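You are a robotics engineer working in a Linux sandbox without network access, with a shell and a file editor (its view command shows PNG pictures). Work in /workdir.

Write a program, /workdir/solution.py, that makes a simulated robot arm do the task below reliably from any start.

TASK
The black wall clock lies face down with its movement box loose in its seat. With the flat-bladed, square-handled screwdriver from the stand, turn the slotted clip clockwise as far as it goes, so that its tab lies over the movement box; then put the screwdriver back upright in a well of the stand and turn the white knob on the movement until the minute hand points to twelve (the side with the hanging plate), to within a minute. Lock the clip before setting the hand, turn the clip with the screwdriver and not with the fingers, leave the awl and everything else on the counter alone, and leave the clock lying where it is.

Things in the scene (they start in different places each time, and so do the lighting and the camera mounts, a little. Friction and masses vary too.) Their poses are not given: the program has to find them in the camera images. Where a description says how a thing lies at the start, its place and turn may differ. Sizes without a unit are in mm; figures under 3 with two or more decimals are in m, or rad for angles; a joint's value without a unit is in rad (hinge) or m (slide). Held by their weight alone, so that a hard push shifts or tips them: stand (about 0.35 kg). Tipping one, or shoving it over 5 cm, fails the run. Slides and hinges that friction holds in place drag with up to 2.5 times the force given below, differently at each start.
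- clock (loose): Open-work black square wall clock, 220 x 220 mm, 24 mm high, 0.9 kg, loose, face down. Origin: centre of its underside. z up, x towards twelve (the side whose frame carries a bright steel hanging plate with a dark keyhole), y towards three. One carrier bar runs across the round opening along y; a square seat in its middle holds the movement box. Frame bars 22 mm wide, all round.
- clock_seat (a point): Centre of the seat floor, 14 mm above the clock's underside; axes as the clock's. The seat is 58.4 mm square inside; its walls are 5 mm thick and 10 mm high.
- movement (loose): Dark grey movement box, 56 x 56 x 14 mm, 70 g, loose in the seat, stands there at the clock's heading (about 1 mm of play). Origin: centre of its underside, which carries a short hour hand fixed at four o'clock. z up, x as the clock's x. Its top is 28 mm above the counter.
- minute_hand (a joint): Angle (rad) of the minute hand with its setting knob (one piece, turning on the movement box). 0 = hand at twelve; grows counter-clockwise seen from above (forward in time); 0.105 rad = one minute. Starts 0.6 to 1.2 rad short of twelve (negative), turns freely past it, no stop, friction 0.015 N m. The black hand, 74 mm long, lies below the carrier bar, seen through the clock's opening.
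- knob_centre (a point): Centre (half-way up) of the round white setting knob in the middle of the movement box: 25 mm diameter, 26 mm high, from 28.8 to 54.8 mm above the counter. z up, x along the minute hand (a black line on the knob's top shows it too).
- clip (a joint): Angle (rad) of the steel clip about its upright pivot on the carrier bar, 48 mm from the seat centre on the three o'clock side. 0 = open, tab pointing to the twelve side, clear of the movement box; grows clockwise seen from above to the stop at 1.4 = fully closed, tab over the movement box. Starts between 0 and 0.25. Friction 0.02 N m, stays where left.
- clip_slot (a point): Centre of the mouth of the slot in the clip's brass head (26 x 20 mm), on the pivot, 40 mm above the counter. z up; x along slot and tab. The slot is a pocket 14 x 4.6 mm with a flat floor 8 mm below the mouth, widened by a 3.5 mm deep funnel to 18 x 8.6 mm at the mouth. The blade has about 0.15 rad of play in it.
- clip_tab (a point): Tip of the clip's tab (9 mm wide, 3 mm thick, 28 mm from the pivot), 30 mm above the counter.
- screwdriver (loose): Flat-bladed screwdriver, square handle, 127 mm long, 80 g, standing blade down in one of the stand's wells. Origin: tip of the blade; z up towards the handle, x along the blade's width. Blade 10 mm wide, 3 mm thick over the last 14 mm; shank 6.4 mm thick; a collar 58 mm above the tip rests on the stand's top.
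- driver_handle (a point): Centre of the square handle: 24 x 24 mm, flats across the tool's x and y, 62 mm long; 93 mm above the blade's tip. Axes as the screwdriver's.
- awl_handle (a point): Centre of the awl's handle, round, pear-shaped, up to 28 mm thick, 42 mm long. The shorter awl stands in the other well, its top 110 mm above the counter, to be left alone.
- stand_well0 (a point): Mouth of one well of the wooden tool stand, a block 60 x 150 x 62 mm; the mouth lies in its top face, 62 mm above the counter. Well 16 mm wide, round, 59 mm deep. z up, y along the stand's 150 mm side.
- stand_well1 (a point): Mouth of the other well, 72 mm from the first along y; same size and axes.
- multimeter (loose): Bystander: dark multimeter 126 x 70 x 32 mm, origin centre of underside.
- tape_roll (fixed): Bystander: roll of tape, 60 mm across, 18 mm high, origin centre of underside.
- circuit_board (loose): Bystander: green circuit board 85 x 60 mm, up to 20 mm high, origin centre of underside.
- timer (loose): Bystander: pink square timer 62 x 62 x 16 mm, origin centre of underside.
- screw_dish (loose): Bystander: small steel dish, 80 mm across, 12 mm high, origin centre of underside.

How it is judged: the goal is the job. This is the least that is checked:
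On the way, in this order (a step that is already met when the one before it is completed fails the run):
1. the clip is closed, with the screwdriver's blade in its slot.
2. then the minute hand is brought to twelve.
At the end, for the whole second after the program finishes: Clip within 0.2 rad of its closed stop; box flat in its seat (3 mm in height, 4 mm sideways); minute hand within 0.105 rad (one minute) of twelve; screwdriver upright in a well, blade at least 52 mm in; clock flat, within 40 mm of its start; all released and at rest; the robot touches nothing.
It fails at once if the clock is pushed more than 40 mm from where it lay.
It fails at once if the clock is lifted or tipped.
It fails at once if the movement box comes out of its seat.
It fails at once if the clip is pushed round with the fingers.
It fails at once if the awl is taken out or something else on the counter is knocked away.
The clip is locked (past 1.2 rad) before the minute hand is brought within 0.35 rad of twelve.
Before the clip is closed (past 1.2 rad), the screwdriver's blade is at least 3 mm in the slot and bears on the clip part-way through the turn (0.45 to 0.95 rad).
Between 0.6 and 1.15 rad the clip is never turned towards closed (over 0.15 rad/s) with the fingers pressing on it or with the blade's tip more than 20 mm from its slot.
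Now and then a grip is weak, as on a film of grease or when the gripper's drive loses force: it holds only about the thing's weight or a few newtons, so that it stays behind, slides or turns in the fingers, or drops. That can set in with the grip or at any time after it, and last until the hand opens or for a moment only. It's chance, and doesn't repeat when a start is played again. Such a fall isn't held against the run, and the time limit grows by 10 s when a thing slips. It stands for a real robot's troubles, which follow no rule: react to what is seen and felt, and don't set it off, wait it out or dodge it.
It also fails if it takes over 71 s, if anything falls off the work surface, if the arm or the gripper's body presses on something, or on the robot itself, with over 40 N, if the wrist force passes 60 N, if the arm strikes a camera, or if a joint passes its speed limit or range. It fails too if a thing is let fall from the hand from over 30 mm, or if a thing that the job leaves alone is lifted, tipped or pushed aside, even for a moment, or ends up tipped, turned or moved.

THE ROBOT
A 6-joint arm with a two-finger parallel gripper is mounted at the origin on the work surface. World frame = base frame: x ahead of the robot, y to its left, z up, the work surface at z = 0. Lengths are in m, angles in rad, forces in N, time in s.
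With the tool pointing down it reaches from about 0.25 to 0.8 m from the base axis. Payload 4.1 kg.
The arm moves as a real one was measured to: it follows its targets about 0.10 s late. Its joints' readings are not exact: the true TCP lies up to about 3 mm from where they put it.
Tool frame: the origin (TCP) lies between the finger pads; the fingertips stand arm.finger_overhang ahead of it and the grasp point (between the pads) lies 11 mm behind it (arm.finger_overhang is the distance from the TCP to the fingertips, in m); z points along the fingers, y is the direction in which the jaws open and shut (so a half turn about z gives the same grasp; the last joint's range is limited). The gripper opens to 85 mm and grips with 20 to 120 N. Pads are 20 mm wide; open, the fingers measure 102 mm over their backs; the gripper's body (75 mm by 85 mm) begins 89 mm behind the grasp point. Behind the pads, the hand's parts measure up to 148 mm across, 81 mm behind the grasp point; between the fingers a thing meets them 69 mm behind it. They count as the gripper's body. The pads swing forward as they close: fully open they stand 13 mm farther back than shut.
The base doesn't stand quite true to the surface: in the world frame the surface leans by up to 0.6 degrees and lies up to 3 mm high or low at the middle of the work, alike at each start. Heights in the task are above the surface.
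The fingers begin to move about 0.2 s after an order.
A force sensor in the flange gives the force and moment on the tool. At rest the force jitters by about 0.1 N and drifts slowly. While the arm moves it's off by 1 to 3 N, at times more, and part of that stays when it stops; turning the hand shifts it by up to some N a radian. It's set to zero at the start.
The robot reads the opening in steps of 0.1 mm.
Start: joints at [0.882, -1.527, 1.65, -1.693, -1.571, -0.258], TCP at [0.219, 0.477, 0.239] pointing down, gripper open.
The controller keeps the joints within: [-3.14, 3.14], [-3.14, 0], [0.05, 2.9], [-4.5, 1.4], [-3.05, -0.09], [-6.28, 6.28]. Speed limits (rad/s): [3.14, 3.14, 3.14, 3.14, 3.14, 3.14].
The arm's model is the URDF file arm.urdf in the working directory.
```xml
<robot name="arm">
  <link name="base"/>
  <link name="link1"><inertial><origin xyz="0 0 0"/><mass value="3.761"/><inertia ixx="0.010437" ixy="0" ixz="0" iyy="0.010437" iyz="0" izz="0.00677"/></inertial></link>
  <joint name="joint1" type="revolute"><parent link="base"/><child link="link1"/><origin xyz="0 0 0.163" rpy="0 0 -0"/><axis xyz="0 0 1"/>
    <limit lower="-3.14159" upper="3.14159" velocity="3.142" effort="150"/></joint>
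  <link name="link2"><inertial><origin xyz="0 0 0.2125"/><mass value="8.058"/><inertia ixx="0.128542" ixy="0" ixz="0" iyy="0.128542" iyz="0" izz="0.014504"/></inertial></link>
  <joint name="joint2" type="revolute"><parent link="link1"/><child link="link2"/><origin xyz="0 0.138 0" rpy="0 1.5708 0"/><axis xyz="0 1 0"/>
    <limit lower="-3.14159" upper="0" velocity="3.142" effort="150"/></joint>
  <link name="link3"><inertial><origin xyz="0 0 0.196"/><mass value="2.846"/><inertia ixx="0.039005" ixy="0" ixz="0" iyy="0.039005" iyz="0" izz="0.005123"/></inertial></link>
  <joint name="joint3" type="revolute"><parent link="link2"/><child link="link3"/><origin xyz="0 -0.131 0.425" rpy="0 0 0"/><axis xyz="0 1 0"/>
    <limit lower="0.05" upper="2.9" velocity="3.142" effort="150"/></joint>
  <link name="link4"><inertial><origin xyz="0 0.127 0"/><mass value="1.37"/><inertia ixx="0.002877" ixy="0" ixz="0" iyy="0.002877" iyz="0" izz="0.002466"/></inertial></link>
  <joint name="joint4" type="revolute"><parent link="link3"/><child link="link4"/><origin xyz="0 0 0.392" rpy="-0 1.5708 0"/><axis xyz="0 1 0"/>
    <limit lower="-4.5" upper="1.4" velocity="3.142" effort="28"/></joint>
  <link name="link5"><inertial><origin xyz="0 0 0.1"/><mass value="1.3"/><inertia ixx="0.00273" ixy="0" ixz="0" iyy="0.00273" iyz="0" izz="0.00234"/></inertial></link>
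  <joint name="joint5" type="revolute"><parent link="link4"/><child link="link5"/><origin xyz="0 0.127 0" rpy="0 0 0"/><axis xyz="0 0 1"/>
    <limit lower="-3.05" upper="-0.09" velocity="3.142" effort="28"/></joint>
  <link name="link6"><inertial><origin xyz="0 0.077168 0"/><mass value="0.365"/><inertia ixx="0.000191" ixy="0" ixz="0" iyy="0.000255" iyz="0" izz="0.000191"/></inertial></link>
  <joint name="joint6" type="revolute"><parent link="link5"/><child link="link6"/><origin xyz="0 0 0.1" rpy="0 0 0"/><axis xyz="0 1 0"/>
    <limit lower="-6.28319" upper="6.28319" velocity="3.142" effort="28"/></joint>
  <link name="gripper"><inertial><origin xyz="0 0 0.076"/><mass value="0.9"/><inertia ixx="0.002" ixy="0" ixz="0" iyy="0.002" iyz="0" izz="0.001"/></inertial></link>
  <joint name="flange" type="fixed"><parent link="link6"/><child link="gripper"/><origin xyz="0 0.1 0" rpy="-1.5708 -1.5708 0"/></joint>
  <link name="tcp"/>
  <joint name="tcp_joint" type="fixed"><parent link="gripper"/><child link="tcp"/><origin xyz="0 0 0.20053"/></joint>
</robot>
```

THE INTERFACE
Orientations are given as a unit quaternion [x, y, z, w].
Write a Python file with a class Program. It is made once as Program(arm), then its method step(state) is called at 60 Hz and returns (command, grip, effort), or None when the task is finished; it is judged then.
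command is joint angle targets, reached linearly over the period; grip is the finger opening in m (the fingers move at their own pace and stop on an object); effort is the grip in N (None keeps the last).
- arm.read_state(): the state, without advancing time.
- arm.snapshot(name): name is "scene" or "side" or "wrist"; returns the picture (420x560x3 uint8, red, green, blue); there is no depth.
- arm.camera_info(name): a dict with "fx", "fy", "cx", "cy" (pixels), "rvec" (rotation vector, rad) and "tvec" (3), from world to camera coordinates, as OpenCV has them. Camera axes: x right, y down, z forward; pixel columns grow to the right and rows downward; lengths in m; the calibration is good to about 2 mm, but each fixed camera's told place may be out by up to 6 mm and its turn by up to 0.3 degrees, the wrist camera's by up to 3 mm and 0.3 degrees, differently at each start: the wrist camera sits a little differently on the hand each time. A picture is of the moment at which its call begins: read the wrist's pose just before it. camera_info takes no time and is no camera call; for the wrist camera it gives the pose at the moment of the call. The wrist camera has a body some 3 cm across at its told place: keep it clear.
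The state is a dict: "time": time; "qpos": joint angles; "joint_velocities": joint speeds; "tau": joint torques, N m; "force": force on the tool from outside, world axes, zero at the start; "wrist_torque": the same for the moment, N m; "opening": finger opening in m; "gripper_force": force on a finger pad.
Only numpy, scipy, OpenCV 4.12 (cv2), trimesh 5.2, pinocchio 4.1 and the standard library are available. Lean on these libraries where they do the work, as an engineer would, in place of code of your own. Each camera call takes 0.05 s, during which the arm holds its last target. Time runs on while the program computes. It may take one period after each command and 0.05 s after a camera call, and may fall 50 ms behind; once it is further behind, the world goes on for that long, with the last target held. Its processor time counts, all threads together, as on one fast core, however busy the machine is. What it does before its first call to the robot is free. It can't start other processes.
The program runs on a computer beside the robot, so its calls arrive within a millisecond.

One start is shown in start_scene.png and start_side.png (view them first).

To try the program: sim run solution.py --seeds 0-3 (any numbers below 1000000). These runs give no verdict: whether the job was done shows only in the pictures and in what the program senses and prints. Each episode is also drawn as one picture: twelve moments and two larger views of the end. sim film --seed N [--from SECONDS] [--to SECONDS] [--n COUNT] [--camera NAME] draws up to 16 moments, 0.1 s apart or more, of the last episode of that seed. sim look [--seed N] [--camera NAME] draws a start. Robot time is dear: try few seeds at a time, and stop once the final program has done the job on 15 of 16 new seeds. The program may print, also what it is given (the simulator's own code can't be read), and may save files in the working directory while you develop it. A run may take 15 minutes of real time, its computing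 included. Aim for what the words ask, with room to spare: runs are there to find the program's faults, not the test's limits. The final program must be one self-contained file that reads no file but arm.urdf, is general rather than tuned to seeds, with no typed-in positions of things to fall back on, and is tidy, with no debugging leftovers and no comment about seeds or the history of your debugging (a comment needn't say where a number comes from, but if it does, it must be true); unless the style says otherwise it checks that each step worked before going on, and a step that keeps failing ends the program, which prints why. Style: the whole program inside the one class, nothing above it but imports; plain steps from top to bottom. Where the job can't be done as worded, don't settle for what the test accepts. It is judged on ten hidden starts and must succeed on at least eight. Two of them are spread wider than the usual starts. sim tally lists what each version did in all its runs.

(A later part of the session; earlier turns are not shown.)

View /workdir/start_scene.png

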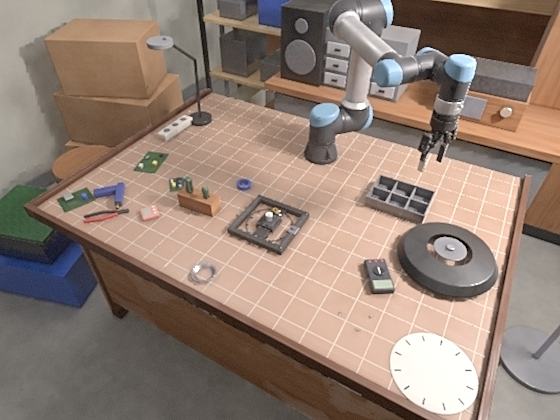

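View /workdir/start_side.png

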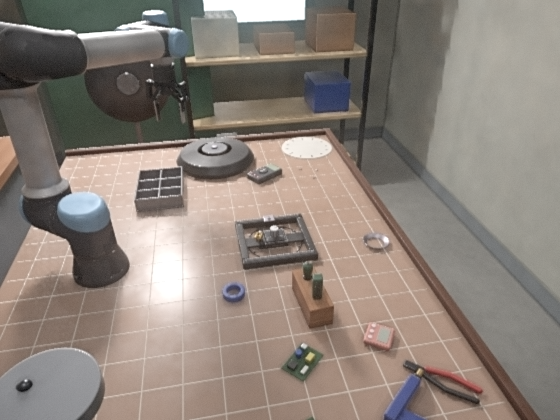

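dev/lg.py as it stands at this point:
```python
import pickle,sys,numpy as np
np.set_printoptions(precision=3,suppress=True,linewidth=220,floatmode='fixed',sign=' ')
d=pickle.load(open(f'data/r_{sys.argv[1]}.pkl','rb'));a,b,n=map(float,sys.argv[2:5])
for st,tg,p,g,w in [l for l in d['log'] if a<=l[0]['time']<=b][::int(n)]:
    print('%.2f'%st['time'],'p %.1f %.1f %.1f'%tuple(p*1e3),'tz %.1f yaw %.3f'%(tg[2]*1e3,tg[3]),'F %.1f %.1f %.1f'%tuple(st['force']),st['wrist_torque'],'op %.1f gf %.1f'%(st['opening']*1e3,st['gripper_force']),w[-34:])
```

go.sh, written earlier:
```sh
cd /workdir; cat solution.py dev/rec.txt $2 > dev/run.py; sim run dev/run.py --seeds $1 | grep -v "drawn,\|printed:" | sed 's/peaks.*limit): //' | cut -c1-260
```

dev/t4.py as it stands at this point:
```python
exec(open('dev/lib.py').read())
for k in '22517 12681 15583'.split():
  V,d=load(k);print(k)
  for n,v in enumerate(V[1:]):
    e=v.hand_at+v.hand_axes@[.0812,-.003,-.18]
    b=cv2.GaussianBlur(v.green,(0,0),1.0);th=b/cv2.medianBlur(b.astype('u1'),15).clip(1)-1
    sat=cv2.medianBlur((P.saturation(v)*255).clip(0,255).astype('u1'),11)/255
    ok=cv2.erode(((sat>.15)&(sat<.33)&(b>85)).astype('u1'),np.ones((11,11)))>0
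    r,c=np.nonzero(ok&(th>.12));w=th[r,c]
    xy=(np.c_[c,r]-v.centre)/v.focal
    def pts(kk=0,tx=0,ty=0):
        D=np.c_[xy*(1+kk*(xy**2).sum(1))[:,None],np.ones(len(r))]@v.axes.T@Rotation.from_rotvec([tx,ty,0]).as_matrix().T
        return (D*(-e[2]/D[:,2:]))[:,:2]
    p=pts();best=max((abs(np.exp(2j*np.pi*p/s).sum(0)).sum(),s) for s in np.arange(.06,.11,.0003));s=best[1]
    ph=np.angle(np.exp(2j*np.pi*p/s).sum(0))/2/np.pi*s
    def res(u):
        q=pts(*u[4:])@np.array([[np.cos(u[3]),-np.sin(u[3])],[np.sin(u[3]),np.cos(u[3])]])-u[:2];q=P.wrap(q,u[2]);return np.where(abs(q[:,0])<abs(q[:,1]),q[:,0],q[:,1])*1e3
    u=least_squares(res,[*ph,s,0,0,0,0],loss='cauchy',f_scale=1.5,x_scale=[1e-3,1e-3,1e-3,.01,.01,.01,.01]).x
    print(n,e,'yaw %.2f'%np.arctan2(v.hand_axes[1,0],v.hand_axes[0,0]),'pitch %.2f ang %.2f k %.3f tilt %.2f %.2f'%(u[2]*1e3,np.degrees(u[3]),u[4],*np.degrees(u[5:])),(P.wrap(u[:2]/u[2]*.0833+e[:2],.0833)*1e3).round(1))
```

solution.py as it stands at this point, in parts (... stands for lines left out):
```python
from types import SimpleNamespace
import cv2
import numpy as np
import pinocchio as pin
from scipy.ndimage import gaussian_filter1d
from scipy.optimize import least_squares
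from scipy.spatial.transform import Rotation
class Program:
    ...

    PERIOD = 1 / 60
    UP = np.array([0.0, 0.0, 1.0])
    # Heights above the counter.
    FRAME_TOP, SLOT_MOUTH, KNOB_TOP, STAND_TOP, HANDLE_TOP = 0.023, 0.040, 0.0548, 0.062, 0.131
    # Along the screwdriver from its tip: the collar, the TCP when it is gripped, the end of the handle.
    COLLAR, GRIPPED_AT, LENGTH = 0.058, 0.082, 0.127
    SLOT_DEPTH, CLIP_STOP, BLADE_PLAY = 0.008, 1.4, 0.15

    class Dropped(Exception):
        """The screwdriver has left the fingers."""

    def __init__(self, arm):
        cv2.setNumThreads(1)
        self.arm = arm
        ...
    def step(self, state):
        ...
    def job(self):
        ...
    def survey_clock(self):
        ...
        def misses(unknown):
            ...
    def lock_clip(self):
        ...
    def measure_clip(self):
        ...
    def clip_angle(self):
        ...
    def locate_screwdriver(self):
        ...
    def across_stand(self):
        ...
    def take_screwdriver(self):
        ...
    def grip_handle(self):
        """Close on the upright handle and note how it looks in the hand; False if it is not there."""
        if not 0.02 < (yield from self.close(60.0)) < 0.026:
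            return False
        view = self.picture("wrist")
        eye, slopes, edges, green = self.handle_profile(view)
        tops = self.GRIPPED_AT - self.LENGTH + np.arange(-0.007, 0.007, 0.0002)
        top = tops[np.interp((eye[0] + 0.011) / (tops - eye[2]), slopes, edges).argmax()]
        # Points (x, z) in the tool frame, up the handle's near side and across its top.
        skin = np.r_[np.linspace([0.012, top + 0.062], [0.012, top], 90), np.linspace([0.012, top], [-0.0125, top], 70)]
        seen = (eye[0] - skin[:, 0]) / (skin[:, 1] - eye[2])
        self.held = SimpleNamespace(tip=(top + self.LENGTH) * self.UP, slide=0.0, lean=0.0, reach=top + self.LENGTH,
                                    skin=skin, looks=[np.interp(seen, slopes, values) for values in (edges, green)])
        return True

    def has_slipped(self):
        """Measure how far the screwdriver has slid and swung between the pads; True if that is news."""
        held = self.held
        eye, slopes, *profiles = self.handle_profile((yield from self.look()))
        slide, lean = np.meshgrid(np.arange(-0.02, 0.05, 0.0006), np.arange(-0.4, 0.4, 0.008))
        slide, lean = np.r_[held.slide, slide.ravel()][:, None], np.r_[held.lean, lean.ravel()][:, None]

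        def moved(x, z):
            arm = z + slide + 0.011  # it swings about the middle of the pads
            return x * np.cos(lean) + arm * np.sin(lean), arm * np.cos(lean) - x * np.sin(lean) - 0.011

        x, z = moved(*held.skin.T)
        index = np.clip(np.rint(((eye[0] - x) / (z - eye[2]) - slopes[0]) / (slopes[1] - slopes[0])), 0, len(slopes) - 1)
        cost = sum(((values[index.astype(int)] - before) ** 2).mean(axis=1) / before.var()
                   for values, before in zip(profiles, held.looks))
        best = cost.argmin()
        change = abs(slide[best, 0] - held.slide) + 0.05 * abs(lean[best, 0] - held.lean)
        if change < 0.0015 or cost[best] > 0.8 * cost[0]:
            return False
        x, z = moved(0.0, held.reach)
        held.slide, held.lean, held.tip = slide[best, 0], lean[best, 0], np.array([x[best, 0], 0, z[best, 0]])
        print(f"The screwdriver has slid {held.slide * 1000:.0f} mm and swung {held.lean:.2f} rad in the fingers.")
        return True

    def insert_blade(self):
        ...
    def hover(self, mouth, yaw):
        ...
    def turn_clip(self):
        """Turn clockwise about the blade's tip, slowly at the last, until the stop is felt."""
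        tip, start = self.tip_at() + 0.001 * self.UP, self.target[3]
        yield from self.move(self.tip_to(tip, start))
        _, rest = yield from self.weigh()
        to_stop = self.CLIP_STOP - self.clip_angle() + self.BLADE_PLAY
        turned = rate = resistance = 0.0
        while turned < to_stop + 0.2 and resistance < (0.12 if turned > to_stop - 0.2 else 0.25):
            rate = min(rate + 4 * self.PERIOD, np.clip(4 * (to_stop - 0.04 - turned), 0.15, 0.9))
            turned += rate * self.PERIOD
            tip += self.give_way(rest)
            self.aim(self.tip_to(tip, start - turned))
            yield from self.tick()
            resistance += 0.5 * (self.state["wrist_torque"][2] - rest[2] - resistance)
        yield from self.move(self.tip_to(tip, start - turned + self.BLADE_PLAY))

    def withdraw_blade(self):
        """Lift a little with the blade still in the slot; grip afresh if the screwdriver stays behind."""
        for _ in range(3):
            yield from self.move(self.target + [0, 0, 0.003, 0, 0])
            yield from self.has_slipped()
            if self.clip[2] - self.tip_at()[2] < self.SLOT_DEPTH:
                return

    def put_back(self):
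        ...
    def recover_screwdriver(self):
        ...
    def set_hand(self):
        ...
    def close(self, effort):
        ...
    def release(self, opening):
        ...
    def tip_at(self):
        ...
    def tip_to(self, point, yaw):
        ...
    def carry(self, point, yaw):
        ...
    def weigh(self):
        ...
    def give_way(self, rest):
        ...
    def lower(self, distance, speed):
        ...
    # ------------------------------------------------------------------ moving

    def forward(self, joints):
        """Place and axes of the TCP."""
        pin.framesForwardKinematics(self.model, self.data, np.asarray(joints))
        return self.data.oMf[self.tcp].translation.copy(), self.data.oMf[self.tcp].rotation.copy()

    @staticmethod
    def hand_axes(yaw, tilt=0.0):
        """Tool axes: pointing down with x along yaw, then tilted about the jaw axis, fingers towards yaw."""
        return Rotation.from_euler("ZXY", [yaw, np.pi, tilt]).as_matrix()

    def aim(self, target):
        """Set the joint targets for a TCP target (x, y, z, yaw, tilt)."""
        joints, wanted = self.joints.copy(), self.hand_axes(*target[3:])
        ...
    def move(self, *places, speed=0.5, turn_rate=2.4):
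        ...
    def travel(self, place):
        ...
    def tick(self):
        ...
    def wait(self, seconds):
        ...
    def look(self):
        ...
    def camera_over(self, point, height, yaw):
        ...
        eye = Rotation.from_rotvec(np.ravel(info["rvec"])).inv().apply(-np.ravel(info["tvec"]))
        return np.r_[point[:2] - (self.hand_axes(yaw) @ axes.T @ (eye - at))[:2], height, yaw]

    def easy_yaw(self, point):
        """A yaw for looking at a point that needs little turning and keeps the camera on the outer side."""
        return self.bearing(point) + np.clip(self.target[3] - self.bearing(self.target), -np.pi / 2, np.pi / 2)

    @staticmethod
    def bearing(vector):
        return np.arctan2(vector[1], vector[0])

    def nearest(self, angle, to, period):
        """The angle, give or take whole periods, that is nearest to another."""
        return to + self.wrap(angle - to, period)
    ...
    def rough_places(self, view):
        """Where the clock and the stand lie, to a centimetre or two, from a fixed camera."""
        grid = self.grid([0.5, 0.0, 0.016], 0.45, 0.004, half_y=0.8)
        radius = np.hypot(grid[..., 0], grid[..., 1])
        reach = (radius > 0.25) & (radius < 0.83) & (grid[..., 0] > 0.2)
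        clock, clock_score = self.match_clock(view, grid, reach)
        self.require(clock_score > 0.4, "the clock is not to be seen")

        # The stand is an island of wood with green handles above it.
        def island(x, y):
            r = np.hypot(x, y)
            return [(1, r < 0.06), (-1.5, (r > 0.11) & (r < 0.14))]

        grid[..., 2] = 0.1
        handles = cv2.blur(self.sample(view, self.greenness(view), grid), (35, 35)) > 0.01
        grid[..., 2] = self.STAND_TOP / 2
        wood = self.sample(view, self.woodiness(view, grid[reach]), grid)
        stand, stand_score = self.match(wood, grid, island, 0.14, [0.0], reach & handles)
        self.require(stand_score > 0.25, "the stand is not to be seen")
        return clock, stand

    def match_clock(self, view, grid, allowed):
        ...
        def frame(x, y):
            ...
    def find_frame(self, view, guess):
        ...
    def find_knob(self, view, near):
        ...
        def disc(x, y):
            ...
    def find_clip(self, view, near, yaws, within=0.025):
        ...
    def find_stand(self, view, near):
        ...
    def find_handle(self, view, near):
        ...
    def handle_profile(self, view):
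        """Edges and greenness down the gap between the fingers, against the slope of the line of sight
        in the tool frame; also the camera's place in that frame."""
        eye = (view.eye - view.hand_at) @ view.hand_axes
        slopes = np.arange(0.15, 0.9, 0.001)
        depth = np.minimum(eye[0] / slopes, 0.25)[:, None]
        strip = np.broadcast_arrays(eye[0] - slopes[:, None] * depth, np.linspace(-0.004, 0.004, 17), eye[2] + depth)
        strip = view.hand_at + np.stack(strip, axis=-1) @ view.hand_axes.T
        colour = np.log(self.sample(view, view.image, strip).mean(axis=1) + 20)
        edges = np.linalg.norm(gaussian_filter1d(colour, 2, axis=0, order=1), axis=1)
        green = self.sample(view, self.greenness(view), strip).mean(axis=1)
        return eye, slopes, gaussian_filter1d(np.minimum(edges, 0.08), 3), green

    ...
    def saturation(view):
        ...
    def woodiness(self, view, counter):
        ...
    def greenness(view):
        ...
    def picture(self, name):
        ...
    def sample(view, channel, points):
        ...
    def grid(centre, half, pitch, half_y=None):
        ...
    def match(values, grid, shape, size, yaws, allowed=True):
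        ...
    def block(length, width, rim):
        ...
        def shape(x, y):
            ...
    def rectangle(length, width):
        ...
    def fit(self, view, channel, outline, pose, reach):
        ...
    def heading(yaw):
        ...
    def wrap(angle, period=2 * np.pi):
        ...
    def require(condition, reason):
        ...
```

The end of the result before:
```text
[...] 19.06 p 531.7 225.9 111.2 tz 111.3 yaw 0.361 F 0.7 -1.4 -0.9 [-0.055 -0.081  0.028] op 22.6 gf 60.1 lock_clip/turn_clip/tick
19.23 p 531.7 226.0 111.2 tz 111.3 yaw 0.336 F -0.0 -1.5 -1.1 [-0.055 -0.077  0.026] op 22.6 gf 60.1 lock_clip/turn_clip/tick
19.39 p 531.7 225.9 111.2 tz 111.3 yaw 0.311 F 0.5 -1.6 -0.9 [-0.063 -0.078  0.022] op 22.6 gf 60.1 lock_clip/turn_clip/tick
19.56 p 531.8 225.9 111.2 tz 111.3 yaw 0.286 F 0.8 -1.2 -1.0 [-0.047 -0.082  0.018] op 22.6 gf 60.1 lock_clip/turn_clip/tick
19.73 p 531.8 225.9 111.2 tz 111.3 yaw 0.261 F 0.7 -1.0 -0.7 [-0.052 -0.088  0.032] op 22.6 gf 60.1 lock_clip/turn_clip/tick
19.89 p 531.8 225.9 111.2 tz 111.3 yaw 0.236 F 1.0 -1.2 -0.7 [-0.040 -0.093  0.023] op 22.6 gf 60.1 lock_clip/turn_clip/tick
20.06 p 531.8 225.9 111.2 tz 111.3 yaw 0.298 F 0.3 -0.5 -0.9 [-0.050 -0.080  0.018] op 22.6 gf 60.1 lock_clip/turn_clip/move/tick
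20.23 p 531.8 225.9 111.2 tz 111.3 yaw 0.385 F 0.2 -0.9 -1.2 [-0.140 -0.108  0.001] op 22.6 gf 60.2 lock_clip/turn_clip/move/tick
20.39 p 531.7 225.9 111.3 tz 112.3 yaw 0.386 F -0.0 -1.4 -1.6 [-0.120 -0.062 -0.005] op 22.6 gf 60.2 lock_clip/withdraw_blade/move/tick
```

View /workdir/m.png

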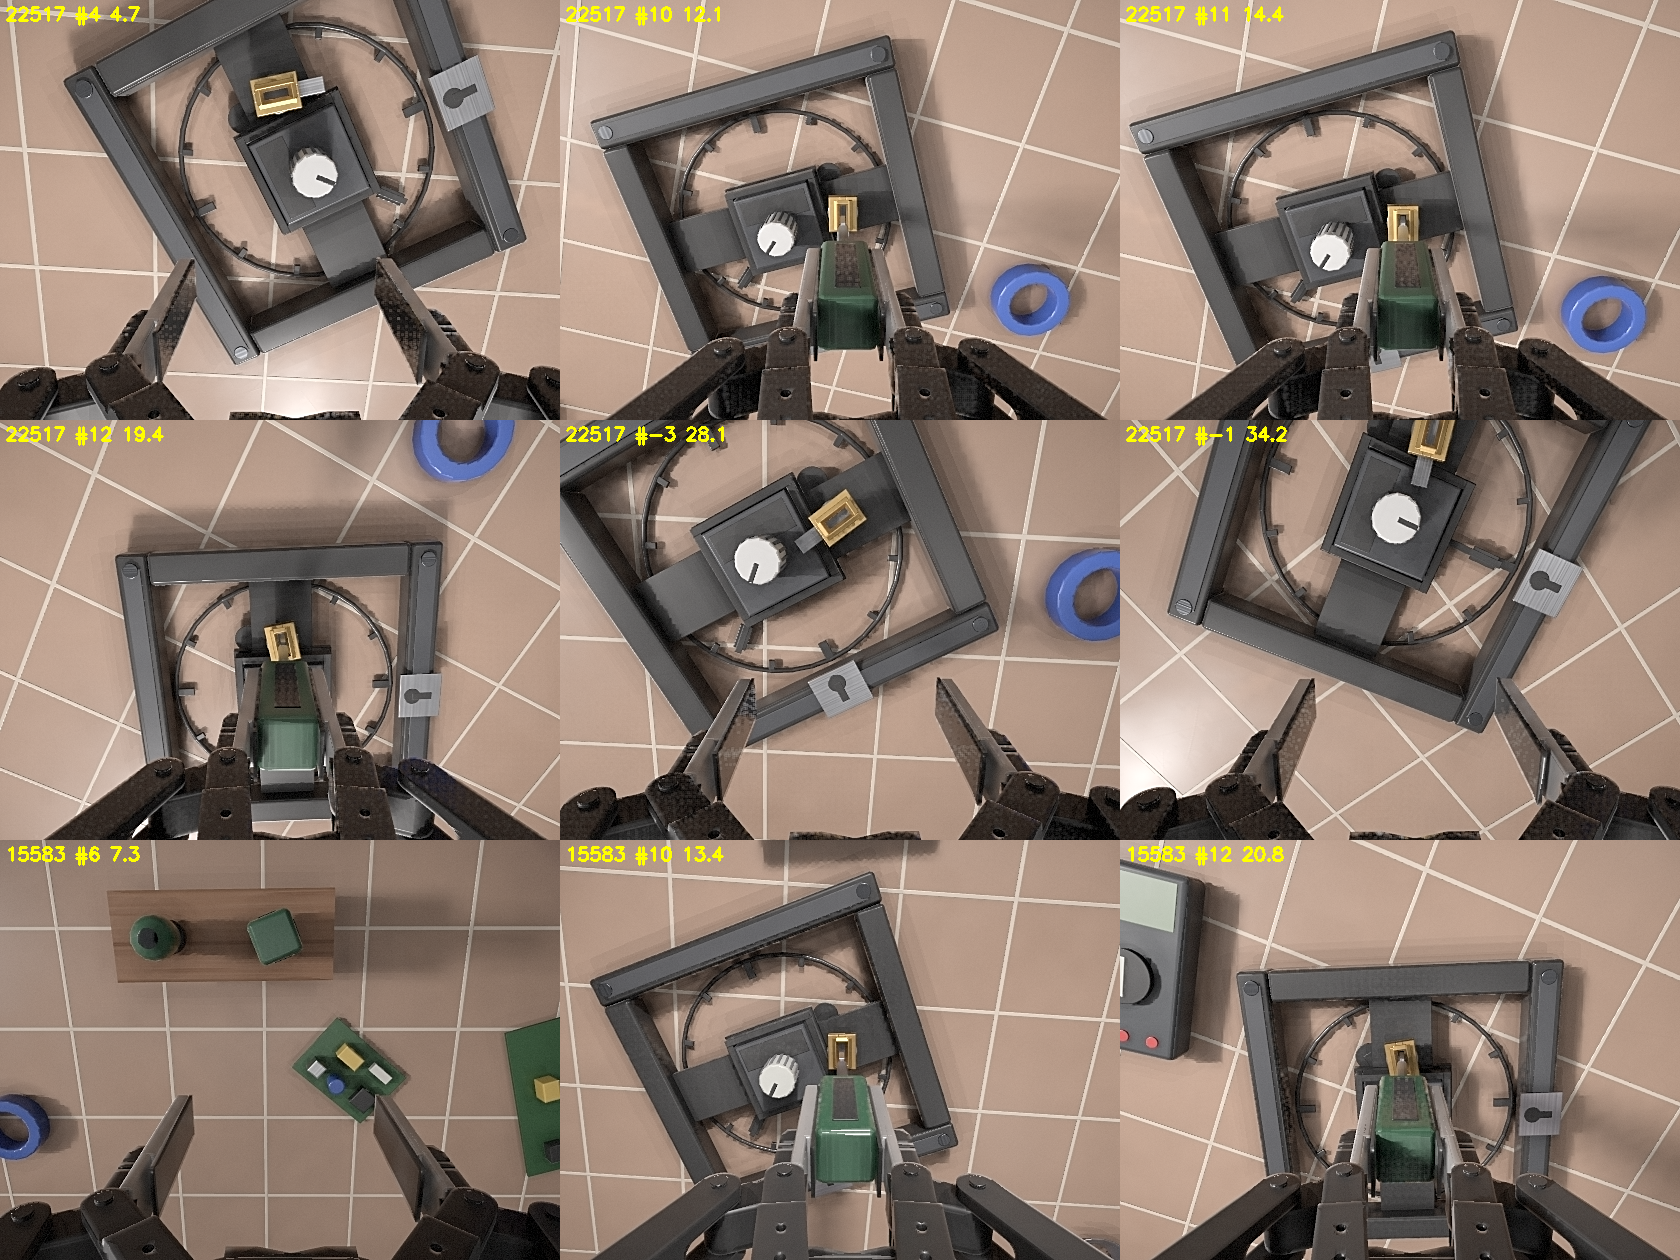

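```bash
cd /workdir; python3 - <<'E'
s=open('solution.py').read()
a=s.index("        to_stop = self.CLIP_STOP");b=s.index("    def withdraw_blade")
s=s[:a]+'''        free = max(self.CLIP_STOP - self.clip_angle(), 0)  # the blade's play and give come on top
        turned = rate = moment = running = 0.0
        while turned < free + 0.6 and moment - running < 0.07 and moment < 0.25:
            rate = min(rate + 4 * self.PERIOD, np.clip(5 * (free + 0.15 - turned), 0.25, 0.9))
            turned += rate * self.PERIOD
            tip += self.give_way(rest)
            self.aim(self.tip_to(tip, start - turned))
            yield from self.tick()
            moment += 0.4 * (self.state["wrist_torque"][2] - rest[2] - moment)
            if turned < free + 0.05:
                running += 0.1 * (moment - running)  # friction and the sensor's drift
        yield from self.move(self.tip_to(tip, start - turned + 0.3), turn_rate=1.2)

'''+s[b:]
s=s.replace("    SLOT_DEPTH, CLIP_STOP, BLADE_PLAY = 0.008, 1.4, 0.15\n","    SLOT_DEPTH = 0.008\n    CLIP_STOP = np.pi / 2  # closed, the tab points at the knob: a quarter turn clockwise from twelve\n")
s=s.replace("(eye[0] + 0.011) / (tops","(eye[0] + 0.0095) / (tops").replace("[-0.0125, top]","[-0.0115, top]").replace("np.arange(-0.007, 0.007, 0.0002)","np.arange(-0.008, 0.007, 0.0002)")
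open('solution.py','w').write(s)
E
sh dev/go.sh 4-11
cat > dev/tq.py <<'E'
import pickle,glob,os,numpy as np,sys
np.set_printoptions(precision=0,suppress=True,linewidth=250)
for f in sorted(glob.glob('data/r_*'),key=os.path.getmtime)[-int(sys.argv[1]):]:
    L=[l for l in pickle.load(open(f,'rb'))['log'] if 'turn_clip' in l[4]]
    if not L: continue
    t=np.array([l[0]['wrist_torque'][2] for l in L]);y=np.array([l[1][3] for l in L]);n=len(t)//8*8
    print(f,'%.2f'%(y[0]-y.min()),((t[:n].reshape(-1,8).mean(1)-t[20:35].mean())*1e3).astype(int)[4:])
E
python3 dev/tq.py 8
```

```text
seed 4: ran (40.06 s, 0.33 s of it while the program computed)
  {'wrist_N': 6.46, 'joint_speed': 0.76}
    KEY 67796
     dbg depth 8.8 L 83.0 gave [-0. -0.] clip 0.37 clock [ 0.6896  0.1451  0.018  -4.6242]
     dbg release depth 58.9 [-0.  0.]
    The clip stands at 1.57 rad.
    The minute hand stands at -1.125 rad.
    The minute hand stands at 0.041 rad.
    The minute hand stands at 0.005 rad.
     dbg clock [ 0.6893  0.1451  0.018  -4.6265]
    measur@4.3 take_s@5.0 insert@9.9 turn_c@14.9 withdr@19.5 put_ba@20.0 measur@27.6 mount [0.0003 0.0015 0.0147] knob z 0.0498
seed 5: ran (42.62 s, 0.38 s of it while the program computed)
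  {'wrist_N': 5.36, 'joint_speed': 0.76}
    KEY 35084
    The screwdriver has slid -1 mm and swung -0.02 rad in the fingers.
     dbg release depth 55.9 [-1.3  0.7]
     dbg depth 7.8 L 80.4 gave [ 0. -0.] clip 0.37 clock [ 0.5495  0.2664  0.0175 -0.6124]
     dbg release depth 56.3 [0. 0.]
    The clip stands at 1.57 rad.
    The minute hand stands at -1.087 rad.
    The minute hand stands at -0.011 rad.
     dbg clock [ 0.5501  0.2659  0.0175 -0.618 ]
    measur@3.9 take_s@4.5 insert@15.2 turn_c@20.7 withdr@25.4 put_ba@25.9 measur@33.9 mount [-0.0012  0.0003  0.0095] knob z 0.0493
seed 6: ran (37.69 s, 0.29 s of it while the program computed)
  {'wrist_N': 6.14, 'joint_speed': 0.76}
    KEY 58007
     dbg depth 9.3 L 83.4 gave [-0. -0.] clip 0.40 clock [ 0.6376  0.2386  0.0219 -2.1481]
     dbg release depth 59.2 [-0.  0.]
    The clip stands at 1.57 rad.
    The minute hand stands at -1.143 rad.
    The minute hand stands at 0.025 rad.
     dbg clock [ 0.6373  0.2385  0.0219 -2.1527]
    measur@4.1 take_s@4.8 insert@10.4 turn_c@16.0 withdr@20.0 put_ba@20.5 measur@28.7 mount [0.001  0.0006 0.0125] knob z 0.0537
seed 7: ran (40.86 s, 0.44 s of it while the program computed)
  {'wrist_N': 10.47, 'joint_speed': 0.79}
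    KEY 39324
    The screwdriver has slid -3 mm and swung -0.05 rad in the fingers.
     dbg release depth 56.2 [-5.   0.7]
     dbg depth 8.3 L 82.2 gave [-0. -0.] clip 0.40 clock [ 0.5438  0.1205  0.0198 -2.4745]
     dbg release depth 58.1 [-0.  0.]
    The clip stands at 1.57 rad.
    The minute hand stands at -0.866 rad.
    The minute hand stands at 0.006 rad.
     dbg clock [ 0.5438  0.1201  0.0198 -2.4769]
    measur@4.1 take_s@4.7 insert@14.9 turn_c@19.7 withdr@24.2 put_ba@24.6 measur@32.1 mount [0.0012 0.0023 0.0155] knob z 0.0516
seed 8: ran (35.88 s, 0.28 s of it while the program computed)
  {'wrist_N': 4.72, 'joint_speed': 0.77}
    KEY 85058
    The screwdriver has slid -2 mm and swung 0.01 rad in the fingers.
     dbg depth 9.0 L 80.2 gave [ 0.7 -0. ] clip 0.36 clock [0.6015 0.108  0.02   0.9341]
     dbg release depth 58.9 [-0.  0.]
    The clip stands at 1.57 rad.
    The minute hand stands at -0.664 rad.
    The minute hand stands at 0.033 rad.
     dbg clock [0.602  0.107  0.02   0.9317]
    measur@4.2 take_s@4.8 insert@9.8 turn_c@15.1 withdr@19.1 put_ba@19.6 measur@27.4 mount [0.0016 0.002  0.0099] knob z 0.0518
seed 9: ran (36.33 s, 0.28 s of it while the program computed)
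  {'wrist_N': 6.76, 'joint_speed': 0.76}
    KEY 03282
     dbg depth 7.0 L 81.6 gave [-0. -0.] clip 0.33 clock [ 0.6268  0.1928  0.02   -1.4391]
     dbg release depth 57.5 [-0.  0.]
    The clip stands at 1.57 rad.
    The minute hand stands at -0.726 rad.
    The minute hand stands at -0.022 rad.
     dbg clock [ 0.6274  0.1924  0.02   -1.4483]
    measur@4.1 take_s@4.8 insert@10.0 turn_c@15.2 withdr@19.5 put_ba@20.0 measur@27.9 mount [ 0.0005 -0.      0.0119] knob z 0.0518
seed 10: stopped at 0.05 s: the program stopped with an error, or used up its computing time (0.05 s)
  {'wrist_N': 0.01, 'joint_speed': 0.0}
    Traceback (most recent call last):
      File "/workdir/dev/run.py", line 684, in step
        if r is None or 70.5<st['time']<70.52 or np.linalg.norm(st['force'])>40: s.dump();print(' '.join(s.tl),'mount',s.mount_error,'knob z',s.knob[2].round(4))
                                                                                                                                              ~~~~~~^^^
    TypeError: 'NoneType' object is not subscriptable
    KEY 61626
    Giving up: the stand is not to be seen.
seed 11: ran (37.1 s, 0.27 s of it while the program computed)
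  {'wrist_N': 5.44, 'joint_speed': 0.76}
    KEY 68447
     dbg depth 8.5 L 82.8 gave [-0. -0.] clip 0.22 clock [ 0.5617  0.0886  0.0183 -1.6159]
     dbg release depth 58.7 [0. 0.]
    The clip stands at 1.56 rad.
    The minute hand stands at -0.974 rad.
    The minute hand stands at -0.027 rad.
     dbg clock [ 0.5623  0.0882  0.0183 -1.6172]
    measur@4.2 take_s@4.8 insert@10.1 turn_c@15.4 withdr@19.9 put_ba@20.3 measur@28.3 mount [0.0033 0.     0.0124] knob z 0.0501
8 run
data/r_58007.pkl 1.57 [  2  -4   7  34  69  90 103 112 132 146 156 161 171 176 179 181 193 188 178 187 206 227 222 178 142]
data/r_67796.pkl 1.75 [ -1  -1  -4  11  22  20  21  16  16  12   2  -5 -10  -9 -10 -12 -12 -11 -13  -3   7  19  32  47  53  71  80  49   4 -16]
data/r_39324.pkl 1.69 [ -1   0  -3  10  26  22  18  17  13   8   4   1   0   1   1  -2  -2   2  -1   6  17  32  46  58  74  80  47   0 -16]
data/r_35084.pkl 1.78 [  0   3  -3   2  39  52  43  47  56  48  45  41  40  37  39  31  32  34  40  43  42  68  73  71  90 103 109 103  74  44  21]
data/r_03282.pkl 1.69 [  0   4  -1  21  55  69  70  75  85  87  91  95  94 104 100 108  99 104 105 108 114 129 146 163 160 111  78]
data/r_85058.pkl 1.62 [  0   1   2  12  18  16  12  15  21  25  25  32  35  39  45  49  43  47  50  61  82  97 107  82  41  23]
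data/r_68447.pkl 1.82 [  3   7   5  22  44  47  46  44  48  52  55  52  55  54  54  54  49  49  53  54  62  81  92 105 124 125  94  51  31]
```

```bash
cd /workdir; sed -i "s/s.knob\[2\].round(4))/s.knob)/" dev/rec.txt; cat > dev/t6.py <<'E'
exec(open('dev/lib.py').read())
o=[]
for k,idx in (('35084',(7,8)),('39324',(7,8)),('85058',(7,10,11,12))):
    V,d=load(k)
    o+=[cv2.resize(V[i].image[205:375,245:325],None,fx=2.6,fy=2.6,interpolation=cv2.INTER_CUBIC) for i in idx]
top=np.hstack(o)
V,d=load('61626');v=V[0]
g=P.grid([0.5,0,.031],.45,.004,half_y=.8);r=np.hypot(g[...,0],g[...,1]);reach=(r>.25)&(r<.83)&(g[...,0]>.2)
b=np.hstack([v.image,np.dstack([P.woodiness(v,g[reach]),P.greenness(v),v.red*0])*255,np.repeat(P.saturation(v)[...,None],3,2)*400])
cv2.imwrite('m.png',np.vstack([top,b[:,:top.shape[1]]])[...,::-1].clip(0,255).astype('u1'))
E
python3 dev/t6.py; python3 dev/lg.py 85058 13.5 15.4 6; python3 dev/lg.py 39324 8.6 10.4 8
```

View /workdir/m.png

```text
13.51 p 562.5 136.5 122.5 tz 120.9 yaw 0.579 F -1.1 2.0 -0.8 [-0.006  0.002 -0.037] op 23.5 gf 20.5 lock_clip/insert_blade/lower/tick
13.61 p 562.5 136.5 121.0 tz 119.4 yaw 0.579 F -1.3 2.3 -0.6 [-0.008 -0.005 -0.054] op 23.5 gf 20.5 lock_clip/insert_blade/lower/tick
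13.71 p 562.5 136.5 119.5 tz 117.9 yaw 0.579 F -1.4 2.4 -0.9 [ 0.002 -0.008 -0.049] op 23.5 gf 20.5 lock_clip/insert_blade/lower/tick
13.81 p 562.5 136.5 118.0 tz 116.4 yaw 0.579 F -1.0 3.1 -0.5 [-0.013 -0.006 -0.049] op 23.5 gf 20.5 lock_clip/insert_blade/lower/tick
13.91 p 562.5 136.5 116.5 tz 115.2 yaw 0.579 F -1.1 2.9 -0.5 [-0.008 -0.001 -0.045] op 23.5 gf 20.5 insert_blade/lower/weigh/wait/tick
14.01 p 562.4 136.5 115.3 tz 115.2 yaw 0.579 F -1.4 2.5 -1.1 [ 0.001  0.001 -0.038] op 23.5 gf 20.5 insert_blade/lower/weigh/wait/tick
14.11 p 562.4 136.5 115.1 tz 115.2 yaw 0.579 F -1.4 2.8 -0.8 [-0.010 -0.003 -0.044] op 23.5 gf 20.5 clip/insert_blade/lower/weigh/tick
14.21 p 562.5 136.5 115.0 tz 114.4 yaw 0.579 F -1.5 2.6 -0.7 [-0.002  0.000 -0.046] op 23.5 gf 20.5 lock_clip/insert_blade/lower/tick
14.31 p 562.5 136.5 114.4 tz 113.5 yaw 0.579 F -1.3 2.4 -0.8 [-0.007 -0.005 -0.042] op 23.5 gf 20.5 lock_clip/insert_blade/lower/tick
14.41 p 562.5 136.5 113.5 tz 112.6 yaw 0.579 F -1.0 2.4 -1.1 [ 0.001 -0.002 -0.037] op 23.5 gf 20.5 lock_clip/insert_blade/lower/tick
14.51 p 562.5 136.5 112.6 tz 111.7 yaw 0.579 F -1.1 2.5 -0.8 [-0.001 -0.001 -0.046] op 23.5 gf 20.5 lock_clip/insert_blade/lower/tick
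14.61 p 562.5 136.5 111.7 tz 110.8 yaw 0.579 F -1.1 2.7 -0.9 [-0.013 -0.007 -0.046] op 23.5 gf 20.5 lock_clip/insert_blade/lower/tick
14.71 p 562.5 136.5 110.8 tz 109.9 yaw 0.579 F -1.5 2.1 0.9 [ 0.004  0.046 -0.034] op 23.5 gf 20.8 lock_clip/insert_blade/lower/tick
14.81 p 562.6 136.6 110.2 tz 109.0 yaw 0.579 F -1.3 2.7 1.9 [ 0.091  0.066 -0.024] op 23.5 gf 20.6 lock_clip/insert_blade/lower/tick
14.91 p 562.6 136.6 109.3 tz 108.1 yaw 0.579 F -2.1 2.5 1.4 [ 0.084  0.056 -0.030] op 23.5 gf 20.5 lock_clip/insert_blade/lower/tick
15.01 p 562.6 136.6 108.5 tz 108.1 yaw 0.579 F -1.8 2.4 2.1 [ 0.053  0.037 -0.038] op 23.5 gf 20.5 t_blade/has_slipped/look/wait/tick
15.16 p 562.6 136.6 108.3 tz 108.1 yaw 0.579 F -1.5 2.5 2.2 [ 0.077  0.060 -0.037] op 23.5 gf 20.5 lock_clip/turn_clip/move/tick
15.26 p 562.6 136.6 108.3 tz 108.5 yaw 0.579 F -1.4 2.3 1.5 [ 0.014  0.022 -0.035] op 23.5 gf 20.5 lock_clip/turn_clip/move/tick
15.36 p 562.6 136.7 108.5 tz 109.0 yaw 0.579 F -1.6 2.3 -1.1 [-0.007  0.001 -0.038] op 23.5 gf 20.2 lock_clip/turn_clip/move/tick
8.61 p 530.6 -227.5 82.8 tz 82.8 yaw -0.112 F -0.3 -3.0 0.2 [-0.071  0.004 -0.027] op 42.0 gf 0.0 driver/grip_handle/close/wait/tick
8.74 p 530.6 -227.5 82.8 tz 82.8 yaw -0.112 F -0.3 -1.8 2.4 [-0.346  0.052 -0.025] op 23.7 gf 8.4 driver/grip_handle/close/wait/tick
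8.93 p 530.7 -227.6 83.1 tz 82.9 yaw -0.112 F -0.8 -2.6 2.8 [-0.096  0.089 -0.024] op 22.6 gf 60.5 ck_clip/take_screwdriver/move/tick
9.06 p 530.6 -227.5 83.3 tz 86.2 yaw -0.112 F -0.3 -2.6 -1.1 [-0.078  0.013 -0.032] op 22.6 gf 60.3 ck_clip/take_screwdriver/move/tick
9.19 p 530.4 -227.3 88.3 tz 97.5 yaw -0.112 F 0.0 -2.0 -1.8 [-0.070  0.008 -0.021] op 22.6 gf 60.3 ck_clip/take_screwdriver/move/tick
9.32 p 530.6 -227.5 99.1 tz 104.4 yaw -0.112 F 0.2 -2.5 -0.8 [-0.078  0.009 -0.025] op 22.6 gf 60.3 ck_clip/take_screwdriver/move/tick
9.46 p 530.7 -227.5 104.3 tz 104.8 yaw -0.112 F -0.5 -2.6 -0.7 [-0.065  0.013 -0.021] op 22.6 gf 60.3 wdriver/has_slipped/look/wait/tick
9.59 p 530.6 -227.5 104.8 tz 104.8 yaw -0.112 F -0.6 -1.9 -0.9 [-0.065  0.008 -0.024] op 22.6 gf 60.3 wdriver/has_slipped/look/wait/tick
9.78 p 530.6 -227.4 104.8 tz 104.8 yaw -0.112 F -0.6 -2.1 -0.7 [-0.060  0.014 -0.028] op 22.6 gf 60.3 _screwdriver/lower/weigh/wait/tick
9.91 p 530.6 -227.4 104.8 tz 104.2 yaw -0.112 F -0.6 -1.9 -0.4 [-0.058  0.010 -0.016] op 22.6 gf 60.3 k_clip/take_screwdriver/lower/tick
10.04 p 530.6 -227.5 103.5 tz 101.5 yaw -0.112 F -0.3 -2.0 -0.6 [-0.070 -0.001 -0.028] op 22.6 gf 60.3 k_clip/take_screwdriver/lower/tick
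10.18 p 530.6 -227.5 100.9 tz 98.8 yaw -0.112 F -0.5 -2.5 -1.3 [-0.073  0.021 -0.024] op 22.6 gf 60.3 k_clip/take_screwdriver/lower/tick
10.31 p 530.6 -227.4 98.3 tz 96.2 yaw -0.112 F -0.5 -2.2 -0.8 [-0.062 -0.004 -0.029] op 22.6 gf 60.3 k_clip/take_screwdriver/lower/tick
```

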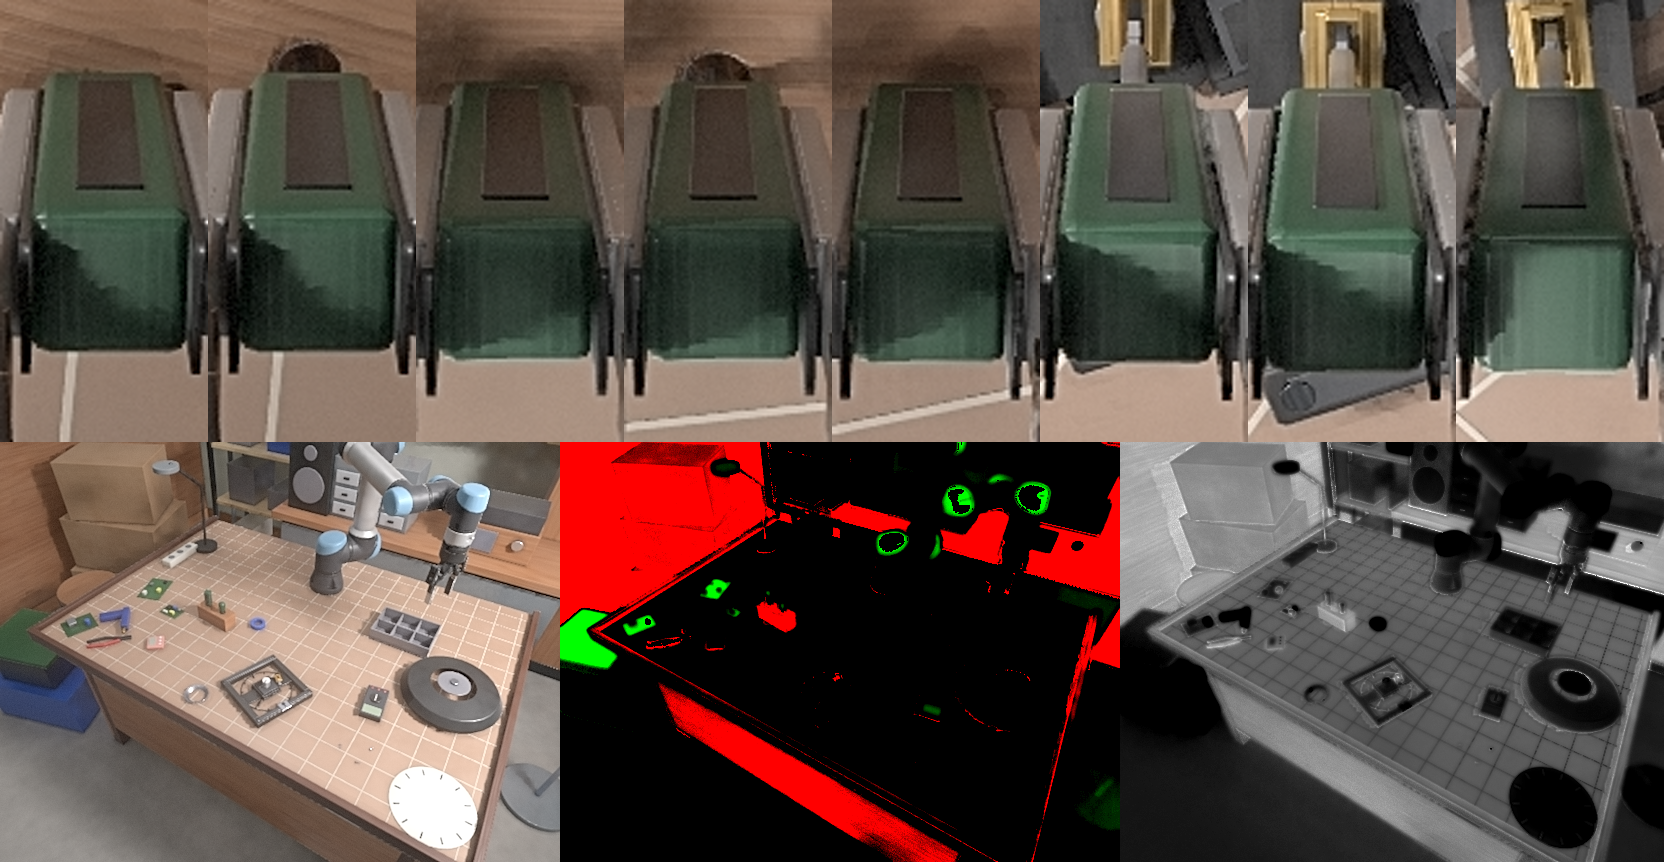

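```bash
cd /workdir; python3 - <<'E'
s=open('solution.py').read()
s=s.replace("""        grid[..., 2] = 0.1
        handles = cv2.blur(self.sample(view, self.greenness(view), grid), (35, 35)) > 0.01
""","").replace("reach & handles","reach").replace("an island of wood with green handles above it.","an island of wood, unlike the counter's rim.")
s=s.replace("moment < 0.25","moment < 0.35")
a=s.index("        strip = np.broadcast_arrays");b=s.index("    @staticmethod\n    def saturation")
s=s[:a]+'''        across = np.linspace(-0.009, 0.009, 37)
        strip = np.stack(np.broadcast_arrays(eye[0] - slopes[:, None] * depth, across, eye[2] + depth), axis=-1)
        colour = self.sample(view, view.image, view.hand_at + strip @ view.hand_axes.T)
        middle, sides = colour[:, abs(across) < 0.0045].mean(axis=1), colour[:, abs(across) > 0.007].mean(axis=1)
        edges = np.linalg.norm(gaussian_filter1d(np.log(middle + 20), 2, axis=0, order=1), axis=1)
        green = [np.clip((part[:, 1] - part[:, 0]) / (part[:, 1] + 15) / 0.15 + 0.6, 0, 1) for part in (middle, sides)]
        return eye, slopes, [gaussian_filter1d(np.minimum(edges / 0.08, 1), 3)] + green

'''+s[b:]
s=s.replace("depth = np.minimum(eye[0] / slopes, 0.25)[:, None]","depth = np.clip((eye[0] - 0.012) / slopes, 0.135, 0.25)[:, None]")
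s=s.replace("eye, slopes, edges, green = self.handle_profile(view)","eye, slopes, profiles = self.handle_profile(view)").replace("slopes, edges).argmax()","slopes, profiles[0]).argmax()").replace("for values in (edges, green)]","for values in profiles]").replace("eye, slopes, *profiles","eye, slopes, profiles")
s=s.replace("[0.012, top + 0.062], [0.012, top], 90","[0.012, top + 0.07], [0.012, top], 100").replace(".mean(axis=1) / before.var()",".mean(axis=1)")
s=s.replace("        best = cost.argmin()\n","        best = cost.argmin();self.dbg=(cost[0],cost[best],slide[best,0]*1e3,lean[best,0])\n")
open('solution.py','w').write(s)
E
cat > dev/t7.py <<'E'
exec(open('dev/lib.py').read())
def run(g):
    try:
        while 1: next(g)
    except StopIteration as e: return e.value
def const(x):
    def f(*a):
        return x
        yield
    return f
for f in sorted(glob.glob('data/r_*')):
    V,d=load(f[7:-4]);L=d['log'];T=np.array([l[0]['time'] for l in L])
    ck,st=P.rough_places(V[0])
    gf=[(round(l[0]['time'],1),round(l[0]['gripper_force'])) for l in L if l[3]==0 and 'close' not in l[4] and l[0]['gripper_force']<(50 if 'lock' in l[4] else 26)]
    print(f,st[:2],d['vars'].get('stand'),gf[:1],gf[-1:]);o=[]
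    for v in V[1:]:
        w=L[max(np.searchsorted(T,v.t)-1,0)][4]
        if 'grip_handle' in w: P.close=const(.023);P.picture=lambda n:v;run(P.grip_handle())
        if 'has_slipped' in w: P.look=const(v);t=time.time();run(P.has_slipped());o.append('%.3f>%.3f(%.1f %.2f)'%P.dbg)
        if w.startswith('set_hand/look'):
            k=P.find_knob(v,d['vars']['knob']);fr=P.find_frame(v,d['vars']['clock'])
            A=k[3]+np.arange(-.15,.15,.002);sc=[]
            for a in A:
                p=np.r_[k[:2],k[2]-.05]+np.linspace(.047,.058,12)[:,None,None]*P.heading(a)+np.linspace(-.008,.008,65)[None,:,None]*P.heading(a+np.pi/2)
                x=P.sample(v,np.clip(P.saturation(v),0,.25),p).mean(0);sc.append(x[:17].mean()+x[-17:].mean()-2*x[17:-17].mean())
            o.append('\n   line %.3f hand %.3f'%(P.wrap(k[3]-fr[3]),P.wrap(A[np.argmax(sc)]-fr[3])))
    print('  ',*o)
E
python3 dev/t7.py
```

```text
data/r_03282.pkl [ 0.478 -0.272] [ 0.4678 -0.2972  0.059   1.2675] [] []
The screwdriver has slid 6 mm and swung 0.27 rad in the fingers.
The screwdriver has slid -0 mm and swung 0.00 rad in the fingers.
   0.003>0.003(0.0 0.00) 0.269>0.203(6.4 0.27) 0.223>0.221(6.4 0.30) 0.248>0.238(5.2 0.25) 0.167>0.161(6.4 0.24) 0.143>0.108(-0.2 0.00) 0.110>0.110(-0.2 0.00) 0.111>0.111(-0.2 0.00) 0.125>0.124(-0.8 -0.01) 0.117>0.115(0.4 0.02) 
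   line -0.726 hand -0.742 
   line -0.022 hand 0.010
data/r_12681.pkl [ 0.598 -0.188] [ 0.5878 -0.2179  0.0582  1.3257] [] []
The screwdriver has slid 23 mm and swung 0.39 rad in the fingers.
The screwdriver has slid -0 mm and swung 0.00 rad in the fingers.
   0.010>0.010(0.0 0.00) 0.393>0.210(23.2 0.39) 0.220>0.215(22.6 0.38) 0.259>0.208(19.6 0.27) 0.300>0.257(49.6 0.01) 0.264>0.029(-0.2 0.00) 0.016>0.016(-0.2 0.00) 0.016>0.016(-0.2 0.00) 0.011>0.011(-0.2 0.00) 0.007>0.007(-0.2 0.00) 
   line -0.688 hand -0.726 
   line 0.018 hand -0.004
data/r_15583.pkl [ 0.566 -0.312] [ 0.5611 -0.3162  0.0591  1.5825] [] []
The screwdriver has slid 3 mm and swung 0.02 rad in the fingers.
   0.022>0.020(0.4 0.01) 0.176>0.133(2.8 0.02) 0.125>0.119(2.8 0.04) 0.085>0.075(1.6 0.02) 0.091>0.081(1.6 0.03) 0.292>0.265(0.4 0.01) 0.275>0.249(0.4 0.01) 0.251>0.227(-0.8 -0.02) 0.273>0.239(-0.2 0.00) 0.266>0.242(-0.8 -0.02) 
   line -0.785 hand -0.779 
   line -0.023 hand 0.001
data/r_22517.pkl [ 0.634 -0.22 ] [ 0.6242 -0.2571  0.0584  1.2197] [] []
   0.019>0.019(0.0 0.00) 0.167>0.142(4.0 0.10) 0.147>0.128(4.6 0.13) 0.148>0.141(2.2 0.06) 0.219>0.179(10.0 0.22) 0.031>0.031(-0.8 -0.02) 0.021>0.021(0.0 0.00) 0.015>0.015(0.0 0.00) 0.018>0.018(0.0 0.00) 0.013>0.013(0.4 0.01) 
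   line -0.818 hand -0.836 
   line 0.004 hand -0.012
data/r_35084.pkl [ 0.63  -0.284] [ 0.6289 -0.2913  0.0565  1.3877] [] []
   0.007>0.007(0.0 0.00) 0.008>0.008(0.0 0.00) 0.028>0.028(0.4 0.01) 0.037>0.035(-0.2 0.00) 0.049>0.048(0.4 0.02) 0.124>0.100(1.0 0.03) 0.027>0.025(-0.8 -0.02) 0.027>0.026(-0.2 -0.01) 0.026>0.026(0.0 0.00) 0.027>0.027(0.0 0.00) 0.021>0.021(0.0 0.00) 
   line -1.088 hand -1.070 
   line -0.012 hand 0.028
data/r_39324.pkl [ 0.534 -0.176] [ 0.5368 -0.1921  0.0588  1.4167] [] []
   0.025>0.025(0.0 0.00) 0.018>0.018(0.0 0.00) 0.124>0.118(1.0 0.02) 0.133>0.132(0.4 0.01) 0.141>0.137(1.0 0.02) 0.099>0.087(1.0 0.03) 0.028>0.028(-0.2 -0.01) 0.024>0.024(0.0 0.00) 0.021>0.019(-0.8 -0.02) 0.019>0.019(0.0 0.00) 0.003>0.003(0.0 0.00) 
   line -0.866 hand -0.880 
   line 0.006 hand -0.010
data/r_44891.pkl [ 0.606 -0.152] [ 0.5994 -0.166   0.0588  1.5997] [] []
   0.027>0.026(-0.2 0.00) 0.062>0.056(-0.8 -0.02) 0.066>0.063(0.4 0.02) 0.097>0.082(-0.8 0.01) 0.173>0.158(1.0 0.02) 0.009>0.009(0.0 0.00) 0.008>0.008(0.0 0.00) 0.005>0.005(0.0 0.00) 0.023>0.021(-0.2 0.00) 0.010>0.010(0.0 0.00) 
   line -0.796 hand -0.836 
   line -0.020 hand -0.038
data/r_58007.pkl [ 0.562 -0.352] [ 0.5478 -0.3504  0.0609  1.8149] [] []
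The screwdriver has slid 12 mm and swung 0.33 rad in the fingers.
   0.019>0.019(0.0 0.00) 0.147>0.123(9.4 0.20) 0.104>0.098(1.0 0.02) 0.095>0.090(10.0 0.24) 0.277>0.170(12.4 0.33) 0.152>0.145(11.8 0.27) 0.148>0.140(12.4 0.29) 0.151>0.139(10.6 0.22) 0.199>0.167(2.2 0.04) 0.151>0.136(14.8 0.38) 
   line -1.143 hand -1.171 
   line 0.024 hand -0.000
data/r_61626.pkl [ 0.462 -0.244] None [] []
  
data/r_67796.pkl [ 0.538 -0.148] [ 0.5463 -0.1544  0.057   1.5553] [] []
The screwdriver has slid 50 mm and swung 0.06 rad in the fingers.
The screwdriver has slid 19 mm and swung 0.28 rad in the fingers.
The screwdriver has slid 0 mm and swung 0.00 rad in the fingers.
   0.007>0.007(0.0 0.00) 0.542>0.324(49.6 0.06) 0.336>0.336(49.6 0.07) 0.402>0.376(19.0 0.29) 0.344>0.227(19.0 0.28) 0.196>0.025(0.4 0.00) 0.032>0.028(-0.8 -0.02) 0.019>0.018(-0.8 -0.02) 0.019>0.018(-0.2 -0.01) 0.018>0.018(0.4 0.00) 
   line -1.125 hand -1.119 
   line 0.041 hand 0.031 
   line 0.005 hand -0.005
data/r_68447.pkl [ 0.474 -0.324] [ 0.4714 -0.3214  0.0573  1.5731] [] []
   0.013>0.012(0.4 0.01) 0.137>0.111(2.2 0.04) 0.132>0.107(2.8 0.06) 0.107>0.094(1.6 0.04) 0.085>0.076(0.4 0.02) 0.049>0.046(-0.2 -0.01) 0.052>0.049(-0.2 -0.02) 0.059>0.057(-0.2 -0.01) 0.067>0.065(-0.2 -0.01) 0.078>0.077(-0.2 -0.01) 
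   line -0.976 hand -0.970 
   line -0.026 hand -0.010
data/r_85058.pkl [ 0.526 -0.204] [ 0.5163 -0.2132  0.059   1.4028] [(11.7, 30)] [(26.4, 21)]
The screwdriver has slid -0 mm and swung 0.05 rad in the fingers.
The screwdriver has slid -3 mm and swung 0.00 rad in the fingers.
   0.024>0.024(-0.2 0.00) 0.213>0.195(1.6 0.02) 0.238>0.195(4.6 0.13) 0.225>0.188(-0.8 0.03) 0.299>0.225(-0.2 0.05) 0.071>0.062(-1.4 0.02) 0.060>0.050(-1.4 0.02) 0.051>0.045(-1.4 0.02) 0.060>0.034(-2.6 0.00) 0.031>0.025(-1.4 0.02) 
   line -0.664 hand -0.630 
   line 0.033 hand 0.037
```

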